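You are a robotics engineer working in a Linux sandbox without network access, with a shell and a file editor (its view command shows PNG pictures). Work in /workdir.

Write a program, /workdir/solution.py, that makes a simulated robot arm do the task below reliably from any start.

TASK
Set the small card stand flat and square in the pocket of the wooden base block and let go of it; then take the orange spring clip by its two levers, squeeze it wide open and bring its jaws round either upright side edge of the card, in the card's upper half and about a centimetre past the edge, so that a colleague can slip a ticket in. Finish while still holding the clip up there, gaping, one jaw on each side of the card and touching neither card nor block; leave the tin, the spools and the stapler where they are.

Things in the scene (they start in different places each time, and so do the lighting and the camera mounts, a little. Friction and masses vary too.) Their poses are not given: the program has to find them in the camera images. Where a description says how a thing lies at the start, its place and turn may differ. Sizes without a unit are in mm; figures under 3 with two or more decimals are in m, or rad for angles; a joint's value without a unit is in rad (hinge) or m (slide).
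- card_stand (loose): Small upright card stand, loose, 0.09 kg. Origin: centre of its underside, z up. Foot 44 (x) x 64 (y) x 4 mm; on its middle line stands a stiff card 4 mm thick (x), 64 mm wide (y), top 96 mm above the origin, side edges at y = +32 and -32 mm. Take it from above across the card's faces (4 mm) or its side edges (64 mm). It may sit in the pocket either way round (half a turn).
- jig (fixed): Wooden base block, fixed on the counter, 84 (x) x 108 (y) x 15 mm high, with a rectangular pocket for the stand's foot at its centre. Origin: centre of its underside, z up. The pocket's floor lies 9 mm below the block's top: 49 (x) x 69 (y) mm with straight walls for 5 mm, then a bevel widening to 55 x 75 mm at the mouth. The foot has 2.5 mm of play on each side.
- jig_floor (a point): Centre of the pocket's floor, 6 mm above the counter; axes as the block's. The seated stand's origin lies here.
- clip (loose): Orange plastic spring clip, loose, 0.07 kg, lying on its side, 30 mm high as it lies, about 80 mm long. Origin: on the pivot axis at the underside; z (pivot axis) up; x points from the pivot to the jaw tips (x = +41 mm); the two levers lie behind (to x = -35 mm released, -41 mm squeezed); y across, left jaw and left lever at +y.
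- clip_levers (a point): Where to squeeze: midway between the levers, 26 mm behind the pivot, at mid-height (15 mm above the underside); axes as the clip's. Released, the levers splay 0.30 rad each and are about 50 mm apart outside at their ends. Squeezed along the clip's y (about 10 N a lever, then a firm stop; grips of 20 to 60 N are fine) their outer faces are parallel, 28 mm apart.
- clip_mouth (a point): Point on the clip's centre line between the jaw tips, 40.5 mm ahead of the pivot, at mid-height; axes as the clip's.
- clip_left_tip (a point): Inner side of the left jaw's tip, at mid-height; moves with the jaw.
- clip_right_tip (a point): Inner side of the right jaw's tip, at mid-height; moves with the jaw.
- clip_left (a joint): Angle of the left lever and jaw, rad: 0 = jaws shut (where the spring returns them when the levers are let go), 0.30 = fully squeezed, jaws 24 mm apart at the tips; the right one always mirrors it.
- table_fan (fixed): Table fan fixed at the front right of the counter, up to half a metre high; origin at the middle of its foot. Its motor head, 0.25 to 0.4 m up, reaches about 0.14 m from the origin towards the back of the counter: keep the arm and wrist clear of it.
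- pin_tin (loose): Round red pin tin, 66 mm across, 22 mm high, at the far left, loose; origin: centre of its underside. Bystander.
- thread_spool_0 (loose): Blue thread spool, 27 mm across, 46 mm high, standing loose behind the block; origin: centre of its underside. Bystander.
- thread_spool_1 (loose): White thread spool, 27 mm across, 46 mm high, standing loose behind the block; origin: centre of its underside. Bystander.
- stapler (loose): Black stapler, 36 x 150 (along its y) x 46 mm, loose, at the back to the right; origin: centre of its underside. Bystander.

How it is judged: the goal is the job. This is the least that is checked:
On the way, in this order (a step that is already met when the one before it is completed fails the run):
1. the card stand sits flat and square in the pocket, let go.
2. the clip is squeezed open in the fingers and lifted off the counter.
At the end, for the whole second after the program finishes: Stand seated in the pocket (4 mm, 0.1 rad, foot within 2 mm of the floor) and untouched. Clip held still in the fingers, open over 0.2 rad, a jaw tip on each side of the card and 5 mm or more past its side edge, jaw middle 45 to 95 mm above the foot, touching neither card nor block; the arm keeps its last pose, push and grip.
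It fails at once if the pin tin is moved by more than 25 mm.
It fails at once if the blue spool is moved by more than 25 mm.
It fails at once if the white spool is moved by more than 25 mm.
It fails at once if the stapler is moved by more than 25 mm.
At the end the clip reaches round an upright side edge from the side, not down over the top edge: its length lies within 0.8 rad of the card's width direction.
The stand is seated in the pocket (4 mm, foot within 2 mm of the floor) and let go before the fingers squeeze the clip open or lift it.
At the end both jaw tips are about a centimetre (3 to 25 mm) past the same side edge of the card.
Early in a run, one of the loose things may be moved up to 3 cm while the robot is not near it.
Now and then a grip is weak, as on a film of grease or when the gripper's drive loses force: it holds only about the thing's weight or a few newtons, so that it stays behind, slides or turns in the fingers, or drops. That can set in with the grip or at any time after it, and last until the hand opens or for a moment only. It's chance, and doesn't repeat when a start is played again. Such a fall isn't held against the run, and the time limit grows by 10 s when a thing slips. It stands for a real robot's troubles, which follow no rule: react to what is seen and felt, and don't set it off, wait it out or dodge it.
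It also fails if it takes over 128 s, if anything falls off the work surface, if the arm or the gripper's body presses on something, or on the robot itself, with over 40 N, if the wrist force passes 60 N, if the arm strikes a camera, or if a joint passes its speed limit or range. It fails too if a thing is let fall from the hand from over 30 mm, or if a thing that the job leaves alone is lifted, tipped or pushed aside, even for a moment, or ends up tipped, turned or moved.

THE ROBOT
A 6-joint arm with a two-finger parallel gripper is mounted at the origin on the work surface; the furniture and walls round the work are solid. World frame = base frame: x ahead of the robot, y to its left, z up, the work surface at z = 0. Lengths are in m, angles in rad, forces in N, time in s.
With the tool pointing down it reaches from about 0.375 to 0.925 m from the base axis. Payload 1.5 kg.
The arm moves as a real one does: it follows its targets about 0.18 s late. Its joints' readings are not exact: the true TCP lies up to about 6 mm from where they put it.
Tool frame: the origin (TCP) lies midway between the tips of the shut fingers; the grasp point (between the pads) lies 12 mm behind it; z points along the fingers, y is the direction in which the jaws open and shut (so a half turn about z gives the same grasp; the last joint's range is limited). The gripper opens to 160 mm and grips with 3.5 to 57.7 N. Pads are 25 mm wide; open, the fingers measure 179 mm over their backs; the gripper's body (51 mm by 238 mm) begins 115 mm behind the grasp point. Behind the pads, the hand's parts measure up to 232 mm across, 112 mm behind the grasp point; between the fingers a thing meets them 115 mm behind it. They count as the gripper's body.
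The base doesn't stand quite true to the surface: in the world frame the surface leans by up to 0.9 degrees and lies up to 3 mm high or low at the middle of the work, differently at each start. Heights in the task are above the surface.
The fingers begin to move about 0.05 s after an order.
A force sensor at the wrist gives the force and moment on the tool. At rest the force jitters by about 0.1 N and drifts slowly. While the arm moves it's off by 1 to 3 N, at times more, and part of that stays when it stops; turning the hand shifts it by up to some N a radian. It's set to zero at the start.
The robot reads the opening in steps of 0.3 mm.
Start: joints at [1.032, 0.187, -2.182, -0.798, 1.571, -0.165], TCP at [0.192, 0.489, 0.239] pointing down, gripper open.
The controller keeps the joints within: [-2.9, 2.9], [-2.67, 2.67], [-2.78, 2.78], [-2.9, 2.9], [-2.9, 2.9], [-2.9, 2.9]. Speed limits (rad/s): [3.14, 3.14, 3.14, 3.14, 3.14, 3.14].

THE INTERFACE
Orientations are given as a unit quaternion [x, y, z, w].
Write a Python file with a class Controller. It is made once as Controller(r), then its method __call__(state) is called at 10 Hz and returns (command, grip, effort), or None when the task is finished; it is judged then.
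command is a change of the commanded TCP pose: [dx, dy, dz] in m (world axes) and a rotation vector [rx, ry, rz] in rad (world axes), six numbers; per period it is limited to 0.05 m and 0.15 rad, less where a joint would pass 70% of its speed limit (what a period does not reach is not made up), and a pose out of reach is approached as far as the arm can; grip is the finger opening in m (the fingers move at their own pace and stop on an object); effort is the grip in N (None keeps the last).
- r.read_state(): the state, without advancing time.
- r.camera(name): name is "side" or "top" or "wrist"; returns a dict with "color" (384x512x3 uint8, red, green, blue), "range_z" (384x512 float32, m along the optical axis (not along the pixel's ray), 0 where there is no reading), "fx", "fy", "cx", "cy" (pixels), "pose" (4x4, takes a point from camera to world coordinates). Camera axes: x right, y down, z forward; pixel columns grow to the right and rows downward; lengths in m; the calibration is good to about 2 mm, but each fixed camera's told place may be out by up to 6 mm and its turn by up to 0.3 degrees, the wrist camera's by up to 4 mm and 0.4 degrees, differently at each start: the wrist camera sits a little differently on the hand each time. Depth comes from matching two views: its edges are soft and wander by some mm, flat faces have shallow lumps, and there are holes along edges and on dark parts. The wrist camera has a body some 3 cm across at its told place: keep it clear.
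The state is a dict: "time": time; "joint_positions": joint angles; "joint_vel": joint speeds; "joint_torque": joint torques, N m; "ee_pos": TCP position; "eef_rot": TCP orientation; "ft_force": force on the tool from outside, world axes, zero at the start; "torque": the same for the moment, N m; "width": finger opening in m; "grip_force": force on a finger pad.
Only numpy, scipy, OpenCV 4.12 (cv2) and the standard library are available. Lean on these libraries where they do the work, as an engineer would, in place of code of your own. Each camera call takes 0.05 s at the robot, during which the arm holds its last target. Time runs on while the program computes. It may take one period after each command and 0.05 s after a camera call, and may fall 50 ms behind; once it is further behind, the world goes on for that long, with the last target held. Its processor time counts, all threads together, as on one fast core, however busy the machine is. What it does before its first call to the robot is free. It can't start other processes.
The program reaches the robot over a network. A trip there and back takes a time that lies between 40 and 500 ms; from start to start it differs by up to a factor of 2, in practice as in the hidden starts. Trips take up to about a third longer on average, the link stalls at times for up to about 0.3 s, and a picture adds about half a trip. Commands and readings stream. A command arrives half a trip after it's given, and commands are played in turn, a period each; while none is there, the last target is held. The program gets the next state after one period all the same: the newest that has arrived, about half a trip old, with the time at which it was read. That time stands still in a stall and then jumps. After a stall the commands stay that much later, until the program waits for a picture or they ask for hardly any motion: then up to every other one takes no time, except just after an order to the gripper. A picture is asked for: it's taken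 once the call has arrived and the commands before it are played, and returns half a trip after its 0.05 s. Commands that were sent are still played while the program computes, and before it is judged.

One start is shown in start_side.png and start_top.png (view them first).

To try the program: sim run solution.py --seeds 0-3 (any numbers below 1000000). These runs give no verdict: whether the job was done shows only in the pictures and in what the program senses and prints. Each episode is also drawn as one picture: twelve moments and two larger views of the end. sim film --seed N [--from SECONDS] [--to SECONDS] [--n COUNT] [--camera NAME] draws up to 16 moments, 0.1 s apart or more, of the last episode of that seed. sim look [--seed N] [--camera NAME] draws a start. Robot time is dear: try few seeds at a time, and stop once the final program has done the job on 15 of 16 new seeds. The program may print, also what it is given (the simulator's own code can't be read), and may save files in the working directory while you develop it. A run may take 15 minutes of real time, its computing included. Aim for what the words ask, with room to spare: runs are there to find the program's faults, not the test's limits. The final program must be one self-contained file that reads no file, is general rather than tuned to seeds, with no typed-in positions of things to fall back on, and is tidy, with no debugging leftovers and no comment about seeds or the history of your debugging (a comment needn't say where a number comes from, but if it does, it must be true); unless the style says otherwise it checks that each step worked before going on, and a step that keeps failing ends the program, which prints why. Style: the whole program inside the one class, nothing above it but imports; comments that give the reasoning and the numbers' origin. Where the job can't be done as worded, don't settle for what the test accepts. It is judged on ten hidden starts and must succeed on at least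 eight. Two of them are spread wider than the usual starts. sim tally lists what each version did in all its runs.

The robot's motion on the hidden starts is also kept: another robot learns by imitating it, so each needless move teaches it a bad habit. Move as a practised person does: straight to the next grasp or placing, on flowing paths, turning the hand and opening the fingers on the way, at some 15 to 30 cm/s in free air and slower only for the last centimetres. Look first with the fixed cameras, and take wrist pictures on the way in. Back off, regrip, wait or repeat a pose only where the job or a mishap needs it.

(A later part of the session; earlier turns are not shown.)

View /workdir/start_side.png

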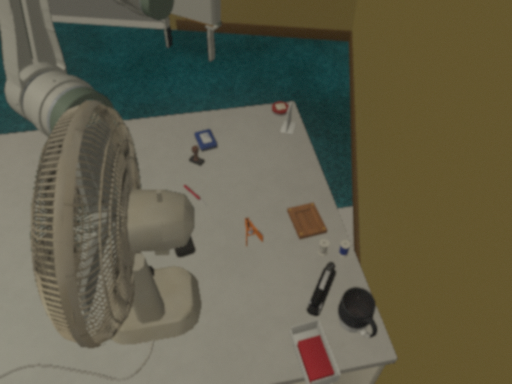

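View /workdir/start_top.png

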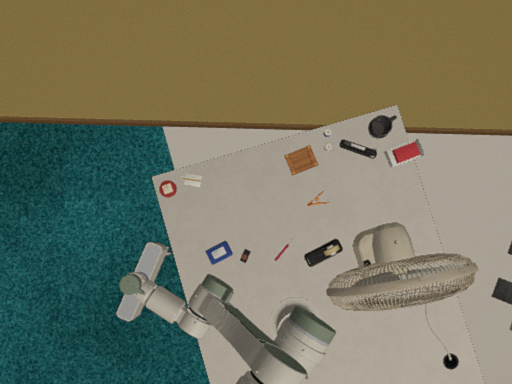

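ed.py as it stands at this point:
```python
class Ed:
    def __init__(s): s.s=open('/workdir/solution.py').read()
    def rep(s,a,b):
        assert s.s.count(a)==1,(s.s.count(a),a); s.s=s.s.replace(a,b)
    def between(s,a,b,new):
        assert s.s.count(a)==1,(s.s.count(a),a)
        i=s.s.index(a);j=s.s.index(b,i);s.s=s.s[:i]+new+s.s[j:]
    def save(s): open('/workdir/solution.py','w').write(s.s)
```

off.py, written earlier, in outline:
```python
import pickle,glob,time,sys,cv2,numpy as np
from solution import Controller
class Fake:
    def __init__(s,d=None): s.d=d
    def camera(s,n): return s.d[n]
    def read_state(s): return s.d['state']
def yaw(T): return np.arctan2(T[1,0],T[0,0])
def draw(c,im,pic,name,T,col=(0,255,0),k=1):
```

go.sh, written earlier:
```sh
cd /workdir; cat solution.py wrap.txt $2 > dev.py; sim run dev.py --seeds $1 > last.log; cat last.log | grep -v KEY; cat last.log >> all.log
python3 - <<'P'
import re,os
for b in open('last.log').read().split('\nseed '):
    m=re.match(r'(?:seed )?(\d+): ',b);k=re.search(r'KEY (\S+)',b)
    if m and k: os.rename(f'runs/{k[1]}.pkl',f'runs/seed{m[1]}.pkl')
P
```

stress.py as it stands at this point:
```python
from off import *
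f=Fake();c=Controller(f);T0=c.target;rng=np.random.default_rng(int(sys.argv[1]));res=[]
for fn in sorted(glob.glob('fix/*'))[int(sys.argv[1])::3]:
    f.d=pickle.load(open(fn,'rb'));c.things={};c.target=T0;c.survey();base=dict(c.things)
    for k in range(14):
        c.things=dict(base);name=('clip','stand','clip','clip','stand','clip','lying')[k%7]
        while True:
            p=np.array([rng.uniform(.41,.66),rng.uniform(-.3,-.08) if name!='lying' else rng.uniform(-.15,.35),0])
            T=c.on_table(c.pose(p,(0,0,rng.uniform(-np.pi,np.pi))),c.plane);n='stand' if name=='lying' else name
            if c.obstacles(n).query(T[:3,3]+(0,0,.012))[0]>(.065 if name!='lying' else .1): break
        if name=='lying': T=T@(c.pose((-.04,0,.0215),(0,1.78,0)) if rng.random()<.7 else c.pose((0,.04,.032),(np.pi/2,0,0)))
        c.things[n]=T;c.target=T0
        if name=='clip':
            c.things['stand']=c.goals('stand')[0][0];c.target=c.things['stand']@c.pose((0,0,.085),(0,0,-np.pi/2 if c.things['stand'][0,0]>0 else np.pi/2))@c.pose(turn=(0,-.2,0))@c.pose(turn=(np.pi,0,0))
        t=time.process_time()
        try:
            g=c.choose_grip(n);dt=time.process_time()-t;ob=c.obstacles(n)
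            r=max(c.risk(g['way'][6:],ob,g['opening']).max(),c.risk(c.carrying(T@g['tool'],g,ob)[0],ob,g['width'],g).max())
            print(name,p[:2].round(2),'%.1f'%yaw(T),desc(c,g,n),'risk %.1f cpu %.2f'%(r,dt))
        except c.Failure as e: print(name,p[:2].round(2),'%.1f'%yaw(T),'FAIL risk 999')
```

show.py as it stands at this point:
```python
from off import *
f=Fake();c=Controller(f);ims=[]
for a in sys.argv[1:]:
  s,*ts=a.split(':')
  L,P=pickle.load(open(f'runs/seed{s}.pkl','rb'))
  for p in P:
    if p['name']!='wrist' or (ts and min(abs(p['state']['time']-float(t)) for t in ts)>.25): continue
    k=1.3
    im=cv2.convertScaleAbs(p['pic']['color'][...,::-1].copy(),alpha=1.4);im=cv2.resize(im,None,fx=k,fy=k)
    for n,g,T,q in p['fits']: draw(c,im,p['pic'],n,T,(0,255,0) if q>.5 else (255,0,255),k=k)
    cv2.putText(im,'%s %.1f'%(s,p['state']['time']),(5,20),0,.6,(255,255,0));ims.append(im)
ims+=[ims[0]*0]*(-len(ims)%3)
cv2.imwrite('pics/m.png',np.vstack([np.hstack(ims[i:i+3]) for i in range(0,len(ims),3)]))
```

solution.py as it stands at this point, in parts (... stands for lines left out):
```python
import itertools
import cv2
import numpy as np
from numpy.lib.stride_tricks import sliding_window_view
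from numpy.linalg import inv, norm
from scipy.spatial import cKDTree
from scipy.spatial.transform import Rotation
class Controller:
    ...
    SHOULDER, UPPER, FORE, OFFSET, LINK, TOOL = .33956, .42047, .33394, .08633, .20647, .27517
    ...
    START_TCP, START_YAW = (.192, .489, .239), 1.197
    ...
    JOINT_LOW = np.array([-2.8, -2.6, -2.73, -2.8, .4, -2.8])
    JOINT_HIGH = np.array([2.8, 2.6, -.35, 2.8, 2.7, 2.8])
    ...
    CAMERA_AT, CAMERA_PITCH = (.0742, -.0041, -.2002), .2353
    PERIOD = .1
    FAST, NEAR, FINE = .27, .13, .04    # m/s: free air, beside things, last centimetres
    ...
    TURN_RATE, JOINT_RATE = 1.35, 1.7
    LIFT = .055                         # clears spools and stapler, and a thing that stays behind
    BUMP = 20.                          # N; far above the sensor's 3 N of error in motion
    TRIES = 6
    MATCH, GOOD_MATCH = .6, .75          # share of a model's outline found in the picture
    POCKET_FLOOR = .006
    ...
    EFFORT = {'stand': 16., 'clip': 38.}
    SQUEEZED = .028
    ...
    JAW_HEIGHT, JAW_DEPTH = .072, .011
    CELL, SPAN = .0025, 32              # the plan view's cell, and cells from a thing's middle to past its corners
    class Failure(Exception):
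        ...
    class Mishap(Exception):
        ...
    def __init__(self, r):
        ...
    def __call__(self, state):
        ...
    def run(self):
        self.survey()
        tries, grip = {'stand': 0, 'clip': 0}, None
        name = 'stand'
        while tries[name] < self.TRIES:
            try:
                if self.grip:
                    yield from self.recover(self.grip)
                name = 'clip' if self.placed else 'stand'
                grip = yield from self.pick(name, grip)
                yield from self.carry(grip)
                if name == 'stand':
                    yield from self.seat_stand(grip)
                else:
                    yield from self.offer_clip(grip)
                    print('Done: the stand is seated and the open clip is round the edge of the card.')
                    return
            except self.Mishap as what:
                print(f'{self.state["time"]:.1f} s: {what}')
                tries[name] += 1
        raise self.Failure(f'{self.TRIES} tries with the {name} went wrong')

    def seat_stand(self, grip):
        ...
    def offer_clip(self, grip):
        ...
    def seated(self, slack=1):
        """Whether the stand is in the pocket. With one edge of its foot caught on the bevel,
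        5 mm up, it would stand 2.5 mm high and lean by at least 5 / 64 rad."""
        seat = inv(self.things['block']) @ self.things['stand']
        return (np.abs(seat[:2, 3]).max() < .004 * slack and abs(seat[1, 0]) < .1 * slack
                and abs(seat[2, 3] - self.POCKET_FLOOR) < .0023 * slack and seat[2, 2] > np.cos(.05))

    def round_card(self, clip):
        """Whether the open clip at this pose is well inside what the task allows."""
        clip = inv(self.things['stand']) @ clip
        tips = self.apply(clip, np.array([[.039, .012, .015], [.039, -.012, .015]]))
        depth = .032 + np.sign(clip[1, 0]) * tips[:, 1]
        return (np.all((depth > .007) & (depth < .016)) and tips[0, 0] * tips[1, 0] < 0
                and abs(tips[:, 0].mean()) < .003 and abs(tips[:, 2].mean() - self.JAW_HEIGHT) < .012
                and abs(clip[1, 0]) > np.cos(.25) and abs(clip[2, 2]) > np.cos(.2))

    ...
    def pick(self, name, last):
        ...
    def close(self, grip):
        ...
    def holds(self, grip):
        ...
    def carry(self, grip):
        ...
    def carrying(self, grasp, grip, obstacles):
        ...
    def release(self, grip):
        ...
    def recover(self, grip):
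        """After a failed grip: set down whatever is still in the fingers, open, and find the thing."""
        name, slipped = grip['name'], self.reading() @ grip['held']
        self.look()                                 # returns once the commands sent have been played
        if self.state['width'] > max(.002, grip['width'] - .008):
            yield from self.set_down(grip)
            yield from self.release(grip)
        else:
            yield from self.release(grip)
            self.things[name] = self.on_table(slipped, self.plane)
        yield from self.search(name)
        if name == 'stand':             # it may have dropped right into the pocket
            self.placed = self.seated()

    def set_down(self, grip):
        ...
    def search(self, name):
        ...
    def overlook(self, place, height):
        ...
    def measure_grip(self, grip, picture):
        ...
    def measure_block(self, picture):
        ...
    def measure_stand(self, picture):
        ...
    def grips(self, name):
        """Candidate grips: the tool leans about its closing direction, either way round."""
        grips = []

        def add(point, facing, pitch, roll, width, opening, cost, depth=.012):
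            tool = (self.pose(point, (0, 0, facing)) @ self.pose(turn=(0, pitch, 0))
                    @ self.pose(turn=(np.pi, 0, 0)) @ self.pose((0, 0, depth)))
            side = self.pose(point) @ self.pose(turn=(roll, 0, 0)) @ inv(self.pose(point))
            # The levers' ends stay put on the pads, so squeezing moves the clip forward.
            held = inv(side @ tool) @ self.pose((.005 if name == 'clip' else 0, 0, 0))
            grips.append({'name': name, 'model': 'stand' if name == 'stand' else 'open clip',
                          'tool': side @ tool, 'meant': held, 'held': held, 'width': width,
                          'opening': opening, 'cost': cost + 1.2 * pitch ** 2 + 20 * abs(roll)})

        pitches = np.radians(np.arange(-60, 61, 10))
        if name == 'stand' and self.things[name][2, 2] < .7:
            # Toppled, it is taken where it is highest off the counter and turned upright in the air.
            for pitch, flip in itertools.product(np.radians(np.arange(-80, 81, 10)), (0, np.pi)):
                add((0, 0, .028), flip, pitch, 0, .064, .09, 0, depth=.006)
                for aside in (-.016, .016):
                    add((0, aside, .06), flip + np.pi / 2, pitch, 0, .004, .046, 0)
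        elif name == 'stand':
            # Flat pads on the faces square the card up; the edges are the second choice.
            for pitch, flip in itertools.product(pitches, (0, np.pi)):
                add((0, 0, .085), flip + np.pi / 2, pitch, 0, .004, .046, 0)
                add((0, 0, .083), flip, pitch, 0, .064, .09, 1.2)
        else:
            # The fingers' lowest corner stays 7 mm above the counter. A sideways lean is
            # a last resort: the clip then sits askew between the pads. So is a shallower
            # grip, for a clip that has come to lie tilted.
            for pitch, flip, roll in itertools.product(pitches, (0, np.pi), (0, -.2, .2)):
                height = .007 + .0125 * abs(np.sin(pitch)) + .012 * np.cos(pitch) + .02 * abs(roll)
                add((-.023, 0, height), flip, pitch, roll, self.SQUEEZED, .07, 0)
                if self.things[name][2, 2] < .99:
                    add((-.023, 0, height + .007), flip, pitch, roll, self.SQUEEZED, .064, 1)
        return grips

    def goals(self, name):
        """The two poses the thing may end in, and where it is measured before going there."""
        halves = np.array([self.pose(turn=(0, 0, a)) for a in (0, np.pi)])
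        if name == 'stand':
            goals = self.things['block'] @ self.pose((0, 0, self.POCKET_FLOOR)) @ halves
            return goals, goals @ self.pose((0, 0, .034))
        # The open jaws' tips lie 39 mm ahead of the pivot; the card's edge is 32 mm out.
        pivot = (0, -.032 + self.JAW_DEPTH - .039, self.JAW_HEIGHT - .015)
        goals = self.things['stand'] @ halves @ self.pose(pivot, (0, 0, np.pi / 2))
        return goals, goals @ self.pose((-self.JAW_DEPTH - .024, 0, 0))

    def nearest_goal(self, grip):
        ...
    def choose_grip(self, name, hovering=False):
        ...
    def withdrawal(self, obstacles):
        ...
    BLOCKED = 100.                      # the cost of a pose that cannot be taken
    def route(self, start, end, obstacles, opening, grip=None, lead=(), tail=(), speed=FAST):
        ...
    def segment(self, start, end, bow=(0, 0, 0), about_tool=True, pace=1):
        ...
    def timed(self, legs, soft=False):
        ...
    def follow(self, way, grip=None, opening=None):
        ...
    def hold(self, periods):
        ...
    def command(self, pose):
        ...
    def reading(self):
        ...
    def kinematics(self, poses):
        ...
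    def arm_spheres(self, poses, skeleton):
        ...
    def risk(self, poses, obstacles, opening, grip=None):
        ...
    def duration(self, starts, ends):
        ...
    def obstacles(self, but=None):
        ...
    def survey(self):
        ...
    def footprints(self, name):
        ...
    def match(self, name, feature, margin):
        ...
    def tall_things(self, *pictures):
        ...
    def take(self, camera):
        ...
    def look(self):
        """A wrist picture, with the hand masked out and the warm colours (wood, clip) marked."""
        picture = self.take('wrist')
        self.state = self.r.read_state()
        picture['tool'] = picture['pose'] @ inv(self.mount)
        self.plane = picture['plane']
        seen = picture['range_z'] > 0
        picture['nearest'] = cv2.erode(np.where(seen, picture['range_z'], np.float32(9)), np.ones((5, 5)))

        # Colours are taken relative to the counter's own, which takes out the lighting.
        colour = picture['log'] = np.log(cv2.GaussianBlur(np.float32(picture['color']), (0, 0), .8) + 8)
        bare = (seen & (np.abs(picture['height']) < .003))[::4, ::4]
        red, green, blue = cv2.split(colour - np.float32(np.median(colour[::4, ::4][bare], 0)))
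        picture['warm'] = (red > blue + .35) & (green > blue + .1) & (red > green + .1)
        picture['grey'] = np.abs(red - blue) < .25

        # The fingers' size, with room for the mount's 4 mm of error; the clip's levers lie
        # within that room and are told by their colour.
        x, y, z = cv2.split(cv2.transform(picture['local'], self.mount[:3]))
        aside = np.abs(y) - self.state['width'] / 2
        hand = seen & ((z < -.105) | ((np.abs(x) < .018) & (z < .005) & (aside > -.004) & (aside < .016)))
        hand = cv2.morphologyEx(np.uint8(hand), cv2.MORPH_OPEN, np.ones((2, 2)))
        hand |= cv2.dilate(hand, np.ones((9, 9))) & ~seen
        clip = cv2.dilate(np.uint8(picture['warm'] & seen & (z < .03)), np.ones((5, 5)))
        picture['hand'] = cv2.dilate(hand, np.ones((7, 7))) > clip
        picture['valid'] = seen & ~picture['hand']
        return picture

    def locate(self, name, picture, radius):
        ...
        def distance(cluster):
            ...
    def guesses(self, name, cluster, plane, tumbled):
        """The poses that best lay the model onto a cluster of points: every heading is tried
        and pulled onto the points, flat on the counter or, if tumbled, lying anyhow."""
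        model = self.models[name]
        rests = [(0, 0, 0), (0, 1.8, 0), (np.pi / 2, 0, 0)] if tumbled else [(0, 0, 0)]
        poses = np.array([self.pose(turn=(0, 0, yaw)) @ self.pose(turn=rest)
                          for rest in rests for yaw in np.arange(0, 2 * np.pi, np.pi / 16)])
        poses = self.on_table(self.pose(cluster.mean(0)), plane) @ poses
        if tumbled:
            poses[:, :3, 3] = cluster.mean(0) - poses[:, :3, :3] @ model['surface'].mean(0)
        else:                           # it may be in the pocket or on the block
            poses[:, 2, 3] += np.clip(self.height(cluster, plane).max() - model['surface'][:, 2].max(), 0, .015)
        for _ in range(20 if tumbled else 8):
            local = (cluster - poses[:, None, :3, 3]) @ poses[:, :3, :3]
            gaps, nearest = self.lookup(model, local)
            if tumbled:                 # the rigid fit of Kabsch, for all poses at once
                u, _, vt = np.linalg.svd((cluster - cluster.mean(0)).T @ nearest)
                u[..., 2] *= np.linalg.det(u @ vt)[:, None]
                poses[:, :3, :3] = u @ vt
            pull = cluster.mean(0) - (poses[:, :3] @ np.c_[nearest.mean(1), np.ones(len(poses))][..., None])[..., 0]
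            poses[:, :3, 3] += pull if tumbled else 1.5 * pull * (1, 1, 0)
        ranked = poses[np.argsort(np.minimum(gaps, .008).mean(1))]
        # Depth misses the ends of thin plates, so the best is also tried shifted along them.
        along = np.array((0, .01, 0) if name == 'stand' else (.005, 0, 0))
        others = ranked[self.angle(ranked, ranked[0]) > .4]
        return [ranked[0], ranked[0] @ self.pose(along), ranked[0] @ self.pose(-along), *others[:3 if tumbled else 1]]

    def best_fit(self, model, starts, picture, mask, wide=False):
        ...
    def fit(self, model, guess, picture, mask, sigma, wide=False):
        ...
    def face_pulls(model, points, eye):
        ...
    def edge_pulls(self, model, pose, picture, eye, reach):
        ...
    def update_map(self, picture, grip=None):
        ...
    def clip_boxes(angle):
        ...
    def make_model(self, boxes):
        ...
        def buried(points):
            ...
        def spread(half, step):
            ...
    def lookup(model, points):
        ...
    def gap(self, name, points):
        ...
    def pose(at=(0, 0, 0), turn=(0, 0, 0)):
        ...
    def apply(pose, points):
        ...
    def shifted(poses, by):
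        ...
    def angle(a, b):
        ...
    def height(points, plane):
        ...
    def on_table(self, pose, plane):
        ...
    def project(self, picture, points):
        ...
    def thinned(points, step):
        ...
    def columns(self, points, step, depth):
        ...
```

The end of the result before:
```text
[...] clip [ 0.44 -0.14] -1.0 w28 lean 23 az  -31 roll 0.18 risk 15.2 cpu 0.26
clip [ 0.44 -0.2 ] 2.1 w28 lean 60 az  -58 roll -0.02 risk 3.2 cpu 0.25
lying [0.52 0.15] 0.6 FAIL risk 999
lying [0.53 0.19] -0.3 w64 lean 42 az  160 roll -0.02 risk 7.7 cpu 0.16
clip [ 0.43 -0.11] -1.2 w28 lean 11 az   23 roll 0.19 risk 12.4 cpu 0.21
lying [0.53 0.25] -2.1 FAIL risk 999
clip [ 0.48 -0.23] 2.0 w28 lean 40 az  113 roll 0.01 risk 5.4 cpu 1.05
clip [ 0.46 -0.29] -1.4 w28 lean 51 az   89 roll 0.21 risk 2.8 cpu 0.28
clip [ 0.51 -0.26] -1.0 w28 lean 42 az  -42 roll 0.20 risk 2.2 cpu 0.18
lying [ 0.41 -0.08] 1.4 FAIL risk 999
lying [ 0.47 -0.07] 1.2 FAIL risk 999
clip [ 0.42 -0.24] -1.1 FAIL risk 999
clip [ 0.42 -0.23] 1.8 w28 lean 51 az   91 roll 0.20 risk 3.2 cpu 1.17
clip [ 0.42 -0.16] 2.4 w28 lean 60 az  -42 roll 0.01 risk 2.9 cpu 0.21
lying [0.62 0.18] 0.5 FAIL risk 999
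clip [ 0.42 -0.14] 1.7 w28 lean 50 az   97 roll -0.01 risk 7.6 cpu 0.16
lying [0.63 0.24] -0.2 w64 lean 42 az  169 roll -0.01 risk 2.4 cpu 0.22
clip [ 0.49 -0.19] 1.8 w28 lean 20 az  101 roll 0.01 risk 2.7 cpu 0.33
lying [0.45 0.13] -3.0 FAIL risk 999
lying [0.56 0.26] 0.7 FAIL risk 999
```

```bash
cd /workdir; python3 - <<'E'
from ed import Ed
e=Ed()
e.rep('''                if name == 'stand':
                    yield from self.seat_stand(grip)
''','''                if name == 'stand' and self.toppled():
                    yield from self.recover(grip)   # now upright, it is set down to be taken properly
                elif name == 'stand':
                    yield from self.seat_stand(grip)
''')
e.rep('''    def round_card(self''','''    def toppled(self):
        return self.things['stand'][2, 2] < .7

    def round_card(self''')
e.rep("if name == 'stand' and self.things[name][2, 2] < .7:","if name == 'stand' and self.toppled():")
e.rep('''        """The two poses the thing may end in, and where it is measured before going there."""
''','''        """The poses the thing may end in, and the stations where it is measured before that."""
        if name == 'stand' and self.toppled():
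            middle = self.on_table(self.things[name] @ self.pose((0, 0, .04)), self.plane)
            goals = np.array([middle @ self.pose(turn=(0, 0, a)) for a in np.arange(8) * np.pi / 4])
            return goals, goals @ self.pose((0, 0, .025))
''')
e.rep("self.SQUEEZED, .07, 0)","self.SQUEEZED, .07 if roll else .066, 0)")
e.save()
E
sed -i "s/name=('clip','stand','clip','clip','stand','clip','lying')\[k%7\]/name='lying'/; s/range(14)/range(6)/" stress.py; OMP_NUM_THREADS=1 python3 stress.py 0 | awk '{print}' | sort -k12 | cut -c1-90 | grep -c FAIL
cat > topple.txt <<'E'

Dev = Controller
class Controller(Dev):
    """test only: topples the stand once"""
    done = False
    def carry(s, grip):
        if not s.done:
            s.done = True
            T = s.things['stand']; sg = -1 if T[1, 0] > 0 else 1
            a = s.shifted(s.target, (0, 0, .02))
            b = s.shifted(T @ s.pose(turn=(0, .75 * sg, 0)) @ inv(T) @ s.target, (0, 0, .03))
            yield from s.follow(s.timed([(s.segment(s.target, a), .1), (s.segment(a, b), .15)]))
            s.opening = .12
            yield from s.hold(8)
            s.opening = 0
            yield from s.follow(s.timed([(s.segment(b, s.shifted(a, (0, 0, .05))), .15)]))
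            yield from s.hold(8)
            raise s.Mishap('toppled on purpose')
        yield from Dev.carry(s, grip)
E
bash go.sh 7,10 topple.txt
```

```text
5
seed 7: ran (20.75 s, 0.69 s of it while the program computed)
  peaks (forces smoothed over 0.04 s; joint_speed as a share of its limit): {'wrist_N': 6.69, 'joint_speed': 0.52}
  printed:
      grip stand at [ 0.57   0.235 -0.   ] w4 lean 1 az -128 n=22 cpu 0.16
      4.3 fit stand q=0.99 d=[ 2.3 -4.7 -2.6] rot=[-0.2 -0.2 -2.4]
      grip stand at [0.573 0.233 0.009] w4 lean 1 az -148 n=9 cpu 0.17
    9.8 s: toppled on purpose
      11.4 fit stand q=0.95 d=[-0.8  5.5 -2.4] rot=[-1.2  1.2 -4.6]
      grip stand at [0.569 0.23  0.009] w4 lean 1 az -148 n=5 cpu 0.14
      12.8 fit stand q=0.99 d=[-1.   5.2 -2.8] rot=[-0.2  0.1 -4.4]
      grip stand at [0.569 0.23  0.009] w4 lean 1 az -148 n=10 cpu 0.14
      17.1 fit stand q=0.75 d=[ 1.4 -1.3  0.1] rot=[ 0.  -0.2 -0.2]
      17.1 fit block q=1.00 d=[-0.8 -1.3 -0.4] rot=[0.1 0.  3.1]
      19.1 fit block q=1.00 d=[ 0.1 -0.1 -0.4] rot=[ 0.1 -0.   0.1]
      19.1 fit stand q=0.93 d=[ 1.  -3.3 -0.1] rot=[-0.2  0.1 -3.8]
    Stopped: no grasp of the clip keeps clear of the things round it
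      seat [-0.9  0.3  6.8] -0.011
seed 10: ran (21.48 s, 0.72 s of it while the program computed)
  peaks (forces smoothed over 0.04 s; joint_speed as a share of its limit): {'wrist_N': 6.83, 'joint_speed': 0.55}
  printed:
      grip stand at [0.438 0.267 0.001] w4 lean 1 az -38 n=17 cpu 0.16
      3.8 fit stand q=0.90 d=[-1.3  4.2 -2.5] rot=[ 0.2  0.2 -2.5]
      grip stand at [0.44  0.266 0.007] w4 lean 1 az -85 n=9 cpu 0.15
    9.9 s: toppled on purpose
      11.6 fit stand q=0.73 d=[ 1.3  7.9 -3.3] rot=[-2.   2.1 -3.9]
      11.6 fit stand q=0.73 d=[ 1.3 -2.  -3.5] rot=[-1.9  2.1 -3.9]
      11.6 fit stand q=0.72 d=[ 1.3 18.  -3.3] rot=[-1.5  2.1 -3.9]
      11.6 fit stand q=0.72 d=[-1.  -8.  -3.5] rot=[ 2.1 -2.1 -3.9]
      grip stand at [0.445 0.271 0.007] w4 lean 1 az -87 n=5 cpu 0.15
      12.9 fit stand q=0.67 d=[-0.8  9.4 -3.9] rot=[-0.6  1.9 -4.1]
      12.9 fit stand q=0.68 d=[-0.8 -0.5 -4.2] rot=[-0.5  1.9 -4.1]
      12.9 fit stand q=0.98 d=[-0.9 17.1  0.1] rot=[ 1.5  0.2 -3.4]
      grip stand at [0.447 0.27  0.007] w4 lean 1 az -87 n=10 cpu 0.17
      17.7 fit stand q=1.00 d=[2.7 1.4 0.2] rot=[ 0.1 -0.1  0.1]
      17.7 fit block q=1.00 d=[-8.7  4.5 -0.7] rot=[-0.  -0.  -1.6]
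      19.8 fit block q=1.00 d=[ 0.2  0.4 -0.6] rot=[-0.1  0.   0.1]
      19.8 fit stand q=1.00 d=[ 2.7 -2.5  0.1] rot=[-0.3  0.   2.3]
    Stopped: no grasp of the clip keeps clear of the things round it
      seat [-1.1 -0.4  6.9] -0.0
seed 7 drawn, picture: /workdir/pics/film_38_7.png
seed 10 drawn, picture: /workdir/pics/film_38_10.png
2 run
```

```bash
cd /workdir; python3 - <<'E'
from ed import Ed
e=Ed()
e.rep('''        self.plane = picture['plane']
        seen''','''        # What stands on the counter rises or sinks with this better measure of it.
        change, self.plane = picture['plane'] - self.plane, picture['plane']
        self.low[:, 2] += self.low[:, :2] @ change[:2] + change[2]
        self.things = {name: self.shifted(pose, (0, 0, pose[:2, 3] @ change[:2] + change[2]))
                       for name, pose in self.things.items()}
        seen''')
e.rep('''            poses[:, 2, 3] += np.clip(self.height(cluster, plane).max() - model['surface'][:, 2].max(), 0, .015)
''','''            raised = np.percentile(self.height(cluster, plane), 95) - model['surface'][:, 2].max()
            poses[:, 2, 3] += min(raised, .015) if raised > .004 else 0
''')
e.save()
E
sed -i 's/\.75 \* sg/1.15 * sg/; s/@ s.target, (0, 0, .03))/@ s.target, (0, 0, .045))/' topple.txt; cat >> topple.txt <<'E'
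E
python3 - <<'E'
s=open('/workdir/topple.txt').read()
# regrip geometry: tilt about the card's normal (the closing axis), so that the gripper's body stays level
s=s.replace("s.pose(turn=(0, 1.15 * sg, 0))","s.pose(turn=(1.15 * (-1 if T[1, 1] > 0 else 1) * -1, 0, 0))")
open('/workdir/topple2.txt','w').write(s)
E
cat > topple.txt <<'E'

Dev = Controller
class Controller(Dev):
    """test only: pushes the stand over with the fingers, once"""
    done = False
    def carry(s, grip):
        if not s.done:
            s.done = True
            T = s.things['stand']; d = T[:3, 0] * (-1 if T[0, 0] > 0 else 1)
            s.opening = .03
            yield from s.hold(3)
            way = [s.target] + [s.shifted(s.target, d * (.022 * (1 - np.cos(a)) + .073 * np.sin(a)) + (0, 0, .073 * (np.cos(a) - 1) + .022 * np.sin(a))) for a in (.4, .8, 1.15)]
            yield from s.follow(s.timed([(s.segment(a, b), .1) for a, b in zip(way, way[1:])]))
            s.opening = .14
            yield from s.hold(10)
            yield from s.follow(s.timed([(s.segment(s.target, s.shifted(s.target, (0, 0, .08))), .15)]))
            s.opening = 0
            yield from s.hold(14)
            raise s.Mishap('toppled on purpose')
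        yield from Dev.carry(s, grip)
E
bash go.sh 7,10 topple.txt
```

```text
seed 7: ran (49.21 s, 2.58 s of it while the program computed)
  peaks (forces smoothed over 0.04 s; joint_speed as a share of its limit): {'wrist_N': 7.35, 'joint_speed': 0.53}
  printed:
      grip stand at [ 0.57   0.235 -0.   ] w4 lean 1 az -128 n=22 cpu 0.17
      4.3 fit stand q=1.00 d=[-2.4  4.1 -1. ] rot=[ 0.3  0.3 -2.4]
      grip stand at [0.573 0.233 0.009] w4 lean 1 az -149 n=9 cpu 0.17
    10.8 s: toppled on purpose
      12.5 fit stand q=0.13 d=[ 1.6 -4.7 13. ] rot=[-12.4  -5.    9.8]
      12.5 fit stand q=0.13 d=[  1.3 -12.3  12.5] rot=[-11.3  -4.9  10.1]
      12.5 fit stand q=0.18 d=[ 3.6  3.6 13.5] rot=[-12.3  -6.3  12.7]
      12.5 fit stand q=0.13 d=[-1.2  2.9 12.7] rot=[11.6  4.9  9.6]
      12.5 fit stand q=0.04 d=[-0.6 -8.4  4.9] rot=[ 0.2 -2.6 -2.4]
      12.5 fit stand q=0.08 d=[-0.3 -2.9  4.9] rot=[-0.2 -0.2 -3.2]
      12.5 fit stand q=0.04 d=[-1.4  1.   4.8] rot=[ 0.4  0.2 -3.8]
      12.5 fit stand q=0.08 d=[-3.  -3.1  5. ] rot=[ -0.5   1.7 -11.2]
      12.5 fit stand q=0.44 d=[-1.4  2.5 14.5] rot=[-0.   0.1 -5.8]
      12.5 fit stand q=0.42 d=[-0.7 -4.4 14.5] rot=[ 0.2  0.1 -5.9]
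      12.5 fit stand q=0.49 d=[-3.1 -2.9 14.4] rot=[ 0.2 -0.6 -7.3]
      12.5 fit stand q=0.47 d=[ 1.3 -1.2 14.5] rot=[ 0.9  1.6 -4.7]
      12.5 fit stand q=1.00 d=[-1.1 -3.7 -7. ] rot=[-8.7  1.8 -1.2]
      grip stand at [0.552 0.25  0.033] w64 lean 43 az 147 n=17 cpu 0.54
      15.2 fit stand q=0.09 d=[ 1.4  1.1 14.3] rot=[7.7 6.3 4.8]
      15.2 fit stand q=0.09 d=[ 3.9 -7.7 14. ] rot=[7.7 5.2 6.2]
      15.2 fit stand q=0.09 d=[ 4.   7.7 13.4] rot=[7.4 4.  6.9]
      15.2 fit stand q=0.10 d=[-3.6  0.6 13.1] rot=[-10.   -3.7   4.4]
      15.2 fit stand q=0.37 d=[ 0.4 -4.  -1. ] rot=[2.9 2.3 3.1]
      15.2 fit stand q=1.00 d=[ 0.4 -8.1 -0.7] rot=[2.8 2.1 2.6]
      grip stand at [0.551 0.252 0.032] w64 lean 43 az 145 n=9 cpu 0.41
      22.0 fit stand q=0.43 d=[-2.7 -6.8 -0.2] rot=[-0.1  0.7  4.4]
      22.0 fit stand q=0.24 d=[-4.  -1.5 -0.2] rot=[-0.6  0.9  4.8]
      22.0 fit stand q=0.44 d=[-2.5  3.3 -0.2] rot=[-0.1  0.5  4.4]
      22.0 fit stand q=0.99 d=[ 2.6 -2.5 -0.4] rot=[-0.  -0.6 -6.6]
      24.8 fit stand q=1.00 d=[ 0.1 -0.7  0.1] rot=[ 0.  -0.4  0. ]
      24.8 fit block q=0.00 d=[ 0.3 -2.6 -0.1] rot=[ 0.  -0.  -0.3]
      24.8 fit block q=0.00 d=[-8.4 -2.3 -0.1] rot=[ 0.  -0.  -0.6]
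      24.8 fit block q=0.00 d=[ 0.  -9.3 -0.2] rot=[ 0.  -0.   0.3]
      24.8 fit block q=0.00 d=[-0.1 -2.3 -0.1] rot=[ 0.  -0.   0.2]
      24.8 fit block q=0.00 d=[-0.   0.  -0.1] rot=[ 0.  -0.   0.1]
    24.8 s: the block cannot be made out under the stand
      27.2 fit stand q=1.00 d=[-3.2  0.4  0.2] rot=[0.1 0.5 3.7]
      grip stand at [0.52  0.274 0.008] w4 lean 11 az -162 n=28 cpu 1.96
      31.6 fit stand q=0.98 d=[-0.2 -0.4 -1.7] rot=[-0.1  0.7 -7.7]
      grip stand at [0.518 0.276 0.009] w4 lean 1 az -138 n=10 cpu 0.13
      35.9 fit stand q=0.75 d=[ 1.4 -1.4  0.2] rot=[ 0.  -0.1 -0.2]
      35.9 fit block q=1.00 d=[-0.9 -1.3 -0.4] rot=[0. 0. 3.]
      38.1 fit block q=1.00 d=[ 0.2 -0.1 -0.4] rot=[ 0.1 -0.  -0. ]
      38.1 fit stand q=0.99 d=[ 2.1 -1.1  0.1] rot=[-0.2 -0.  -3.7]
      grip clip at [ 0.462 -0.04   0.005] w28 lean 19 az -2 n=19 cpu 1.03
      41.2 fit clip q=0.98 d=[-3.5 -2.  -0.2] rot=[-0.3  1.6 -2. ]
      grip clip at [ 0.486 -0.032  0.005] w28 lean 19 az -3 n=10 cpu 0.18
      46.0 fit open clip q=0.92 d=[ 1.2  0.8 -0.6] rot=[ 0.   1.1 -0.4]
      46.0 fit block q=1.00 d=[ 0.5 -0.8 -0.3] rot=[-0.  -0.   0.1]
      46.0 fit stand q=0.87 d=[ 0.2 -2.7  0. ] rot=[-0.2  0.  -0.8]
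      47.6 fit open clip q=0.93 d=[0.1 0.  0.3] rot=[ 0.1  0.4 -0.1]
      47.6 fit block q=1.00 d=[-0.1 -0.  -0.5] rot=[-0. -0.  0.]
      47.6 fit stand q=0.91 d=[-0.   0.2  0.3] rot=[-0.1 -0.1  0.6]
    Done: the stand is seated and the open clip is round the edge of the card.
      seat [-1.2  2.8  7. ] -0.011
seed 10: ran (13.81 s, 0.68 s of it while the program computed)
  peaks (forces smoothed over 0.04 s; joint_speed as a share of its limit): {'wrist_N': 7.6, 'joint_speed': 0.25}
  printed:
      grip stand at [0.438 0.267 0.001] w4 lean 1 az -38 n=17 cpu 0.16
      3.7 fit stand q=0.89 d=[ 0.6 -4.  -1.4] rot=[-0.5 -0.2 -2.6]
      grip stand at [0.44  0.266 0.007] w4 lean 1 az -87 n=9 cpu 0.16
    10.3 s: toppled on purpose
      11.9 fit stand q=0.51 d=[-3.7 -1.7 15.9] rot=[ 1.   8.2 -1.9]
      11.9 fit stand q=0.51 d=[ -4.4 -11.9  16.2] rot=[-0.8  8.6 -1.9]
      11.9 fit stand q=0.57 d=[-1.3  8.2 15.4] rot=[ 1.5  9.4 -0.2]
      11.9 fit stand q=0.53 d=[ 2.5  1.1 15.7] rot=[-1.7 -8.5 -1.9]
      11.9 fit stand q=0.17 d=[ 1.3 15.3  5.4] rot=[-0.6  0.8 -0.1]
      11.9 fit stand q=0.16 d=[2.1 5.5 5.7] rot=[-1.5 -0.2 -1.6]
      11.9 fit stand q=0.31 d=[ 0.2 10.2  6.3] rot=[-0.2  0.6  0.3]
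      11.9 fit stand q=0.10 d=[ -4.2 -14.9   4.7] rot=[ 0.2 -1.6 -0.6]
      11.9 fit stand q=0.51 d=[ 3.6 -0.1  6.7] rot=[-2.3  1.8 -0.6]
      11.9 fit stand q=0.37 d=[ 4.7 -1.1  5.9] rot=[2.8 0.5 0.8]
      11.9 fit stand q=0.52 d=[ 4.4 -6.   7. ] rot=[-0.9  2.7  3.8]
      11.9 fit stand q=0.47 d=[-4.2 -1.5  6.2] rot=[ 1.  -2.2  0.5]
      11.9 fit stand q=0.81 d=[-1.1 -0.6 -3.3] rot=[0.2 2.2 1.7]
    Stopped: no grasp of the stand keeps clear of the things round it
      seat [ 102.5 -170.2   23.7] -0.236
seed 7 drawn, picture: /workdir/pics/film_40_7.png
seed 10 drawn, picture: /workdir/pics/film_40_10.png
2 run
```

```bash
cd /workdir; python3 - <<'E'
from ed import Ed
e=Ed()
e.rep("to be taken properly\n","to be taken properly\n                    grip = None\n")
e.save()
E
cat > replay.py <<'E'
from off import *
from numpy.linalg import inv
f=Fake();c=Controller(f);T0=c.target
def load(s,t):
    L,P=pickle.load(open(f'runs/seed{s}.pkl','rb'));f.d={p['name']:p['pic'] for p in P[:2]};c.things={};c.target=T0;c.survey()
    for i,p in enumerate(P[2:],2):
        f.d={'wrist':p['pic'],'state':p['state']};pic=c.look();c.target=p['target']
        if i+1<len(P): c.things=dict(P[i+1]['things'])
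        else:
            for n in set(x[0] for x in p['fits']): c.things[n]=max([x for x in p['fits'] if x[0]==n],key=lambda x:x[3])[2]
        if p['state']['width']>.04: c.update_map(pic)
        if abs(p['state']['time']-t)<.3: return pic
if __name__=='__main__':
    load(sys.argv[1],float(sys.argv[2]));name=sys.argv[3];ro=c.route
    def route(*a,**k):
        t=time.time();r=ro(*a,**k);print(' route',a[0][:3,3],a[1][:3,3],len(a),round(r[1],2),round(time.time()-t,3),c.risk(r[0],a[2],a[3],a[4] if len(a)>4 else None).round(1));return r
    c.route=route;print(c.things[name],c.plane)
    try: g=c.choose_grip(name);print(desc(c,g,name))
    except c.Failure:
        G=c.grips(name);gr=c.things[name]@np.array([g['tool'] for g in G]);r=c.risk(gr,c.obstacles(name),np.array([g['opening'] for g in G]))
        for g,x,T,q in zip(G,r,gr,c.kinematics(gr)[0]):
            if T[2,2]<-.4 and g['width']>.01: print(desc(c,g,name),x.round(1),c.height(T[:3,3],c.plane).round(4),q.round(1))
E
python3 replay.py 10 11.9 stand; python3 replay.py 7 38.1 clip;  python3 replay.py 7 27.2 stand; python3 show.py 10:11.9 7:15.2:22
```

View /workdir/pics/m.png

```text
[[ 0.107  0.905 -0.411  0.43 ]
 [ 0.217 -0.425 -0.879  0.244]
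 [-0.97   0.005 -0.242  0.031]
 [ 0.     0.     0.     1.   ]] [-0.001  0.009  0.005]
w64 lean 24 az -116 roll -0.01 0.0 0.0119 [ 0.1  1.2 -2.6 -2.5  1.9  2.1]
w64 lean 34 az -116 roll -0.01 100.0 0.0124 [-0.   1.4 -2.6 -2.7  2.1  2.1]
w64 lean 44 az -115 roll -0.01 100.0 0.013 [-0.1  1.6 -2.6 -2.9  2.3  2. ]
w64 lean 54 az -115 roll -0.01 100.7 0.0138 [-0.2  1.7 -2.5 -3.   2.5  2. ]
w64 lean 64 az -115 roll -0.01 103.5 0.0147 [-0.3  1.8 -2.4 -3.   2.7  1.9]
w64 lean 64 az -115 roll 0.01 100.6 0.0147 [-0.3  1.8 -2.4 -3.   2.7 -1.2]
w64 lean 54 az -115 roll 0.01 100.0 0.0138 [-0.2  1.7 -2.5 -3.   2.5 -1.2]
w64 lean 44 az -115 roll 0.01 100.0 0.013 [-0.1  1.6 -2.6 -2.9  2.3 -1.1]
w64 lean 34 az -116 roll 0.01 100.0 0.0124 [-0.   1.4 -2.6 -2.7  2.1 -1.1]
w64 lean 24 az -116 roll 0.01 0.0 0.0119 [ 0.1  1.2 -2.6 -2.5  1.9 -1. ]
[[ 1.    -0.    -0.009  0.463]
 [-0.     1.    -0.012 -0.04 ]
 [ 0.009  0.012  1.     0.005]
 [ 0.     0.     0.     1.   ]] [ 0.016  0.007 -0.002]
 route [0.438 0.109 0.137] [ 0.454 -0.041  0.088] 4 0.0 0.027 [0. 0. 0. 0. 0. 0. 0. 0. 0. 0. 0. 0. 0. 0. 0. 0. 0. 0. 0.]
 route [ 0.435 -0.04   0.071] [ 0.406 -0.013  0.08 ] 5 0.0 0.008 [0. 0. 0. 0. 0. 0. 0. 0. 0. 0. 0. 0. 0. 0. 0. 0. 0. 0.]
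w28 lean 19 az   -2 roll -0.01
[[ 0.259  0.966 -0.016  0.52 ]
 [-0.966  0.259 -0.016  0.274]
 [-0.011  0.019  1.     0.008]
 [ 0.     0.     0.     1.   ]] [ 0.016  0.016 -0.005]
 route [0.518 0.279 0.143] [0.526 0.274 0.155] 4 17.91 0.184 [144.1 138.4 148.9 148.8 148.4 141.9 146.4 124.6  11.9   0.    0.    0.    0.    0.    0.    0.    0.    0.    0.    0.    0.    0.    0.    0.    0.    0.    0.    0. ]
 route [0.517 0.273 0.136] [0.436 0.107 0.132] 5 133.08 0.082 [  5.   16.5 134.7   5.9   7.2  13.8   6.3   0.    0.    0.    0.    0.    0.    0.    0.    0.    0.    0.    0. ]
 route [0.518 0.279 0.143] [0.518 0.272 0.156] 4 17.55 0.229 [144.1 138.4 148.9 148.8 148.3 141.7 146.5 124.4  11.6   0.    0.    0.    0.    0.    0.    0.    0.    0.    0.    0.    0.    0.    0.    0.    0.    0.    0.    0. ]
 route [0.519 0.273 0.136] [0.436 0.109 0.132] 5 132.66 0.103 [  5.   16.4 134.7   5.9   4.5   0.8   0.    0.    0.    0.    0.    0.    0.    0.    0.    0.    0. ]
 route [0.518 0.279 0.143] [0.533 0.276 0.153] 4 17.99 0.216 [144.1 138.3 148.8 148.7 148.1 141.5 146.8 124.1  14.5   0.    0.    0.    0.    0.    0.    0.    0.    0.    0.    0.    0.    0.    0.    0.    0.    0.    0. ]
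 route [0.515 0.272 0.136] [0.435 0.105 0.132] 5 133.02 0.103 [  5.   16.5 134.6   5.9   7.2  13.8   6.3   0.    0.    0.    0.    0.    0.    0.    0.    0.    0.    0.    0. ]
 route [0.518 0.279 0.143] [0.54  0.278 0.15 ] 4 18.95 0.187 [144.1 138.5 149.2 148.9 149.2 143.1 146.9 126.   13.9   0.    0.    0.    0.    0.    0.    0.    0.    0.    0.    0.    0.    0.    0.    0.    0.    0. ]
 route [0.513 0.272 0.137] [0.435 0.103 0.133] 5 132.97 0.079 [  5.   16.5 134.6   5.9   7.2  13.9   6.3   0.    0.    0.    0.    0.    0.    0.    0.    0.    0.    0.    0. ]
 route [0.518 0.279 0.143] [0.511 0.27  0.155] 4 17.31 0.234 [144.1 138.4 149.  148.8 148.5 142.1 146.5 124.8  15.    0.    0.    0.    0.    0.    0.    0.    0.    0.    0.    0.    0.    0.    0.    0.    0.    0.    0.    0.    0.    0. ]
 route [0.521 0.274 0.136] [0.437 0.111 0.132] 5 134.34 0.099 [  4.9  16.  136.3   6.1   4.8   1.2   0.    0.    0.    0.    0.    0.    0.    0.    0.    0.2   0.2   0.2]
 route [0.518 0.279 0.143] [0.518 0.272 0.156] 4 17.55 0.238 [144.1 138.4 148.9 148.8 148.3 141.7 146.5 124.4  11.6   0.    0.    0.    0.    0.    0.    0.    0.    0.    0.    0.    0.    0.    0.    0.    0.    0.    0.    0. ]
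 route [0.519 0.273 0.136] [0.436 0.109 0.132] 5 132.28 0.14 [  5.   16.5 134.6   5.9   4.5   4.2   1.1   0.2   0.    0.    0.    0.    0.    0.    0.    0.    0.    0.    0.    0.    0.    0.    0.    0.    0.    0.    0. ]
 route [0.518 0.279 0.143] [0.511 0.27  0.155] 4 17.31 0.246 [144.1 138.4 149.  148.8 148.5 142.1 146.5 124.8  15.    0.    0.    0.    0.    0.    0.    0.    0.    0.    0.    0.    0.    0.    0.    0.    0.    0.    0.    0.    0.    0. ]
 route [0.521 0.274 0.136] [0.436 0.107 0.132] 5 132.23 0.131 [  5.   16.5 134.6   5.9   4.5   4.2   1.    0.2   0.    0.    0.    0.    0.    0.    0.    0.    0.    0.    0.    0.    0.    0.    0.    0.    0.    0.    0. ]
 route [0.518 0.279 0.143] [0.526 0.274 0.155] 4 17.91 0.221 [144.1 138.4 148.9 148.8 148.4 141.9 146.4 124.6  11.9   0.    0.    0.    0.    0.    0.    0.    0.    0.    0.    0.    0.    0.    0.    0.    0.    0.    0.    0. ]
 route [0.517 0.273 0.136] [0.437 0.111 0.132] 5 132.03 0.134 [  5.   16.5 134.4   5.9   4.4   4.3   1.    0.2   0.    0.    0.    0.    0.    0.    0.    0.    0.    0.    0.    0.    0.    0.    0.    0.1   0.2   0.2   0.2]
w64 lean 59 az  106 roll -0.02 0.0 0.077 [ 0.7  0.8 -1.7 -0.4  0.7  2.3]
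w64 lean 61 az  -76 roll 0.02 0.0 0.077 [-0.1  0.8 -2.1 -0.8  2.5 -2.2]
w64 lean 49 az  106 roll -0.02 0.0 0.0753 [ 0.7  0.8 -1.8 -0.7  0.8  2.1]
w64 lean 51 az  -76 roll 0.02 0.0 0.0753 [-0.   0.8 -2.1 -1.   2.4 -2. ]
w64 lean 39 az  106 roll -0.02 0.0 0.0738 [ 0.6  0.8 -1.9 -0.9  0.9  2. ]
w64 lean 41 az  -76 roll 0.02 0.0 0.0738 [ 0.   0.7 -2.2 -1.2  2.3 -1.9]
w64 lean 29 az  107 roll -0.02 0.0 0.0726 [ 0.6  0.7 -2.  -1.   1.1  1.9]
w64 lean 31 az  -77 roll 0.02 0.0 0.0726 [ 0.1  0.7 -2.2 -1.3  2.1 -1.8]
w64 lean 19 az  108 roll -0.02 0.0 0.0717 [ 0.5  0.7 -2.1 -1.1  1.2  1.8]
w64 lean 21 az  -78 roll 0.02 0.0 0.0717 [ 0.2  0.7 -2.2 -1.3  1.9 -1.7]
w64 lean  9 az  112 roll -0.02 0.0 0.0712 [ 0.4  0.7 -2.1 -1.2  1.4  1.7]
w64 lean 11 az  -81 roll 0.02 0.0 0.0712 [ 0.3  0.7 -2.2 -1.3  1.8 -1.6]
w64 lean  1 az -135 roll -0.02 0.0 0.071 [ 0.3  0.7 -2.1 -1.3  1.6  1.6]
w64 lean  1 az -135 roll 0.02 0.0 0.071 [ 0.3  0.7 -2.1 -1.3  1.6 -1.5]
w64 lean 11 az  -81 roll -0.02 0.0 0.0712 [ 0.3  0.7 -2.2 -1.3  1.8  1.6]
w64 lean  9 az  112 roll 0.02 0.0 0.0712 [ 0.4  0.7 -2.1 -1.2  1.4 -1.4]
w64 lean 21 az  -78 roll -0.02 0.0 0.0717 [ 0.2  0.7 -2.2 -1.3  1.9  1.5]
w64 lean 19 az  108 roll 0.02 0.0 0.0717 [ 0.5  0.7 -2.1 -1.1  1.2 -1.3]
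w64 lean 31 az  -77 roll -0.02 0.0 0.0726 [ 0.1  0.7 -2.2 -1.3  2.1  1.4]
w64 lean 29 az  107 roll 0.02 0.0 0.0726 [ 0.6  0.7 -2.  -1.   1.1 -1.2]
w64 lean 41 az  -76 roll -0.02 0.0 0.0738 [ 0.   0.7 -2.2 -1.2  2.3  1.3]
w64 lean 39 az  106 roll 0.02 0.0 0.0738 [ 0.6  0.8 -1.9 -0.9  0.9 -1.1]
w64 lean 51 az  -76 roll -0.02 0.0 0.0753 [-0.   0.8 -2.1 -1.   2.4  1.1]
w64 lean 49 az  106 roll 0.02 0.0 0.0753 [ 0.7  0.8 -1.8 -0.7  0.8 -1. ]
w64 lean 61 az  -76 roll -0.02 0.0 0.077 [-0.1  0.8 -2.1 -0.8  2.5  1. ]
w64 lean 59 az  106 roll 0.02 0.0 0.077 [ 0.7  0.8 -1.7 -0.4  0.7 -0.8]
```

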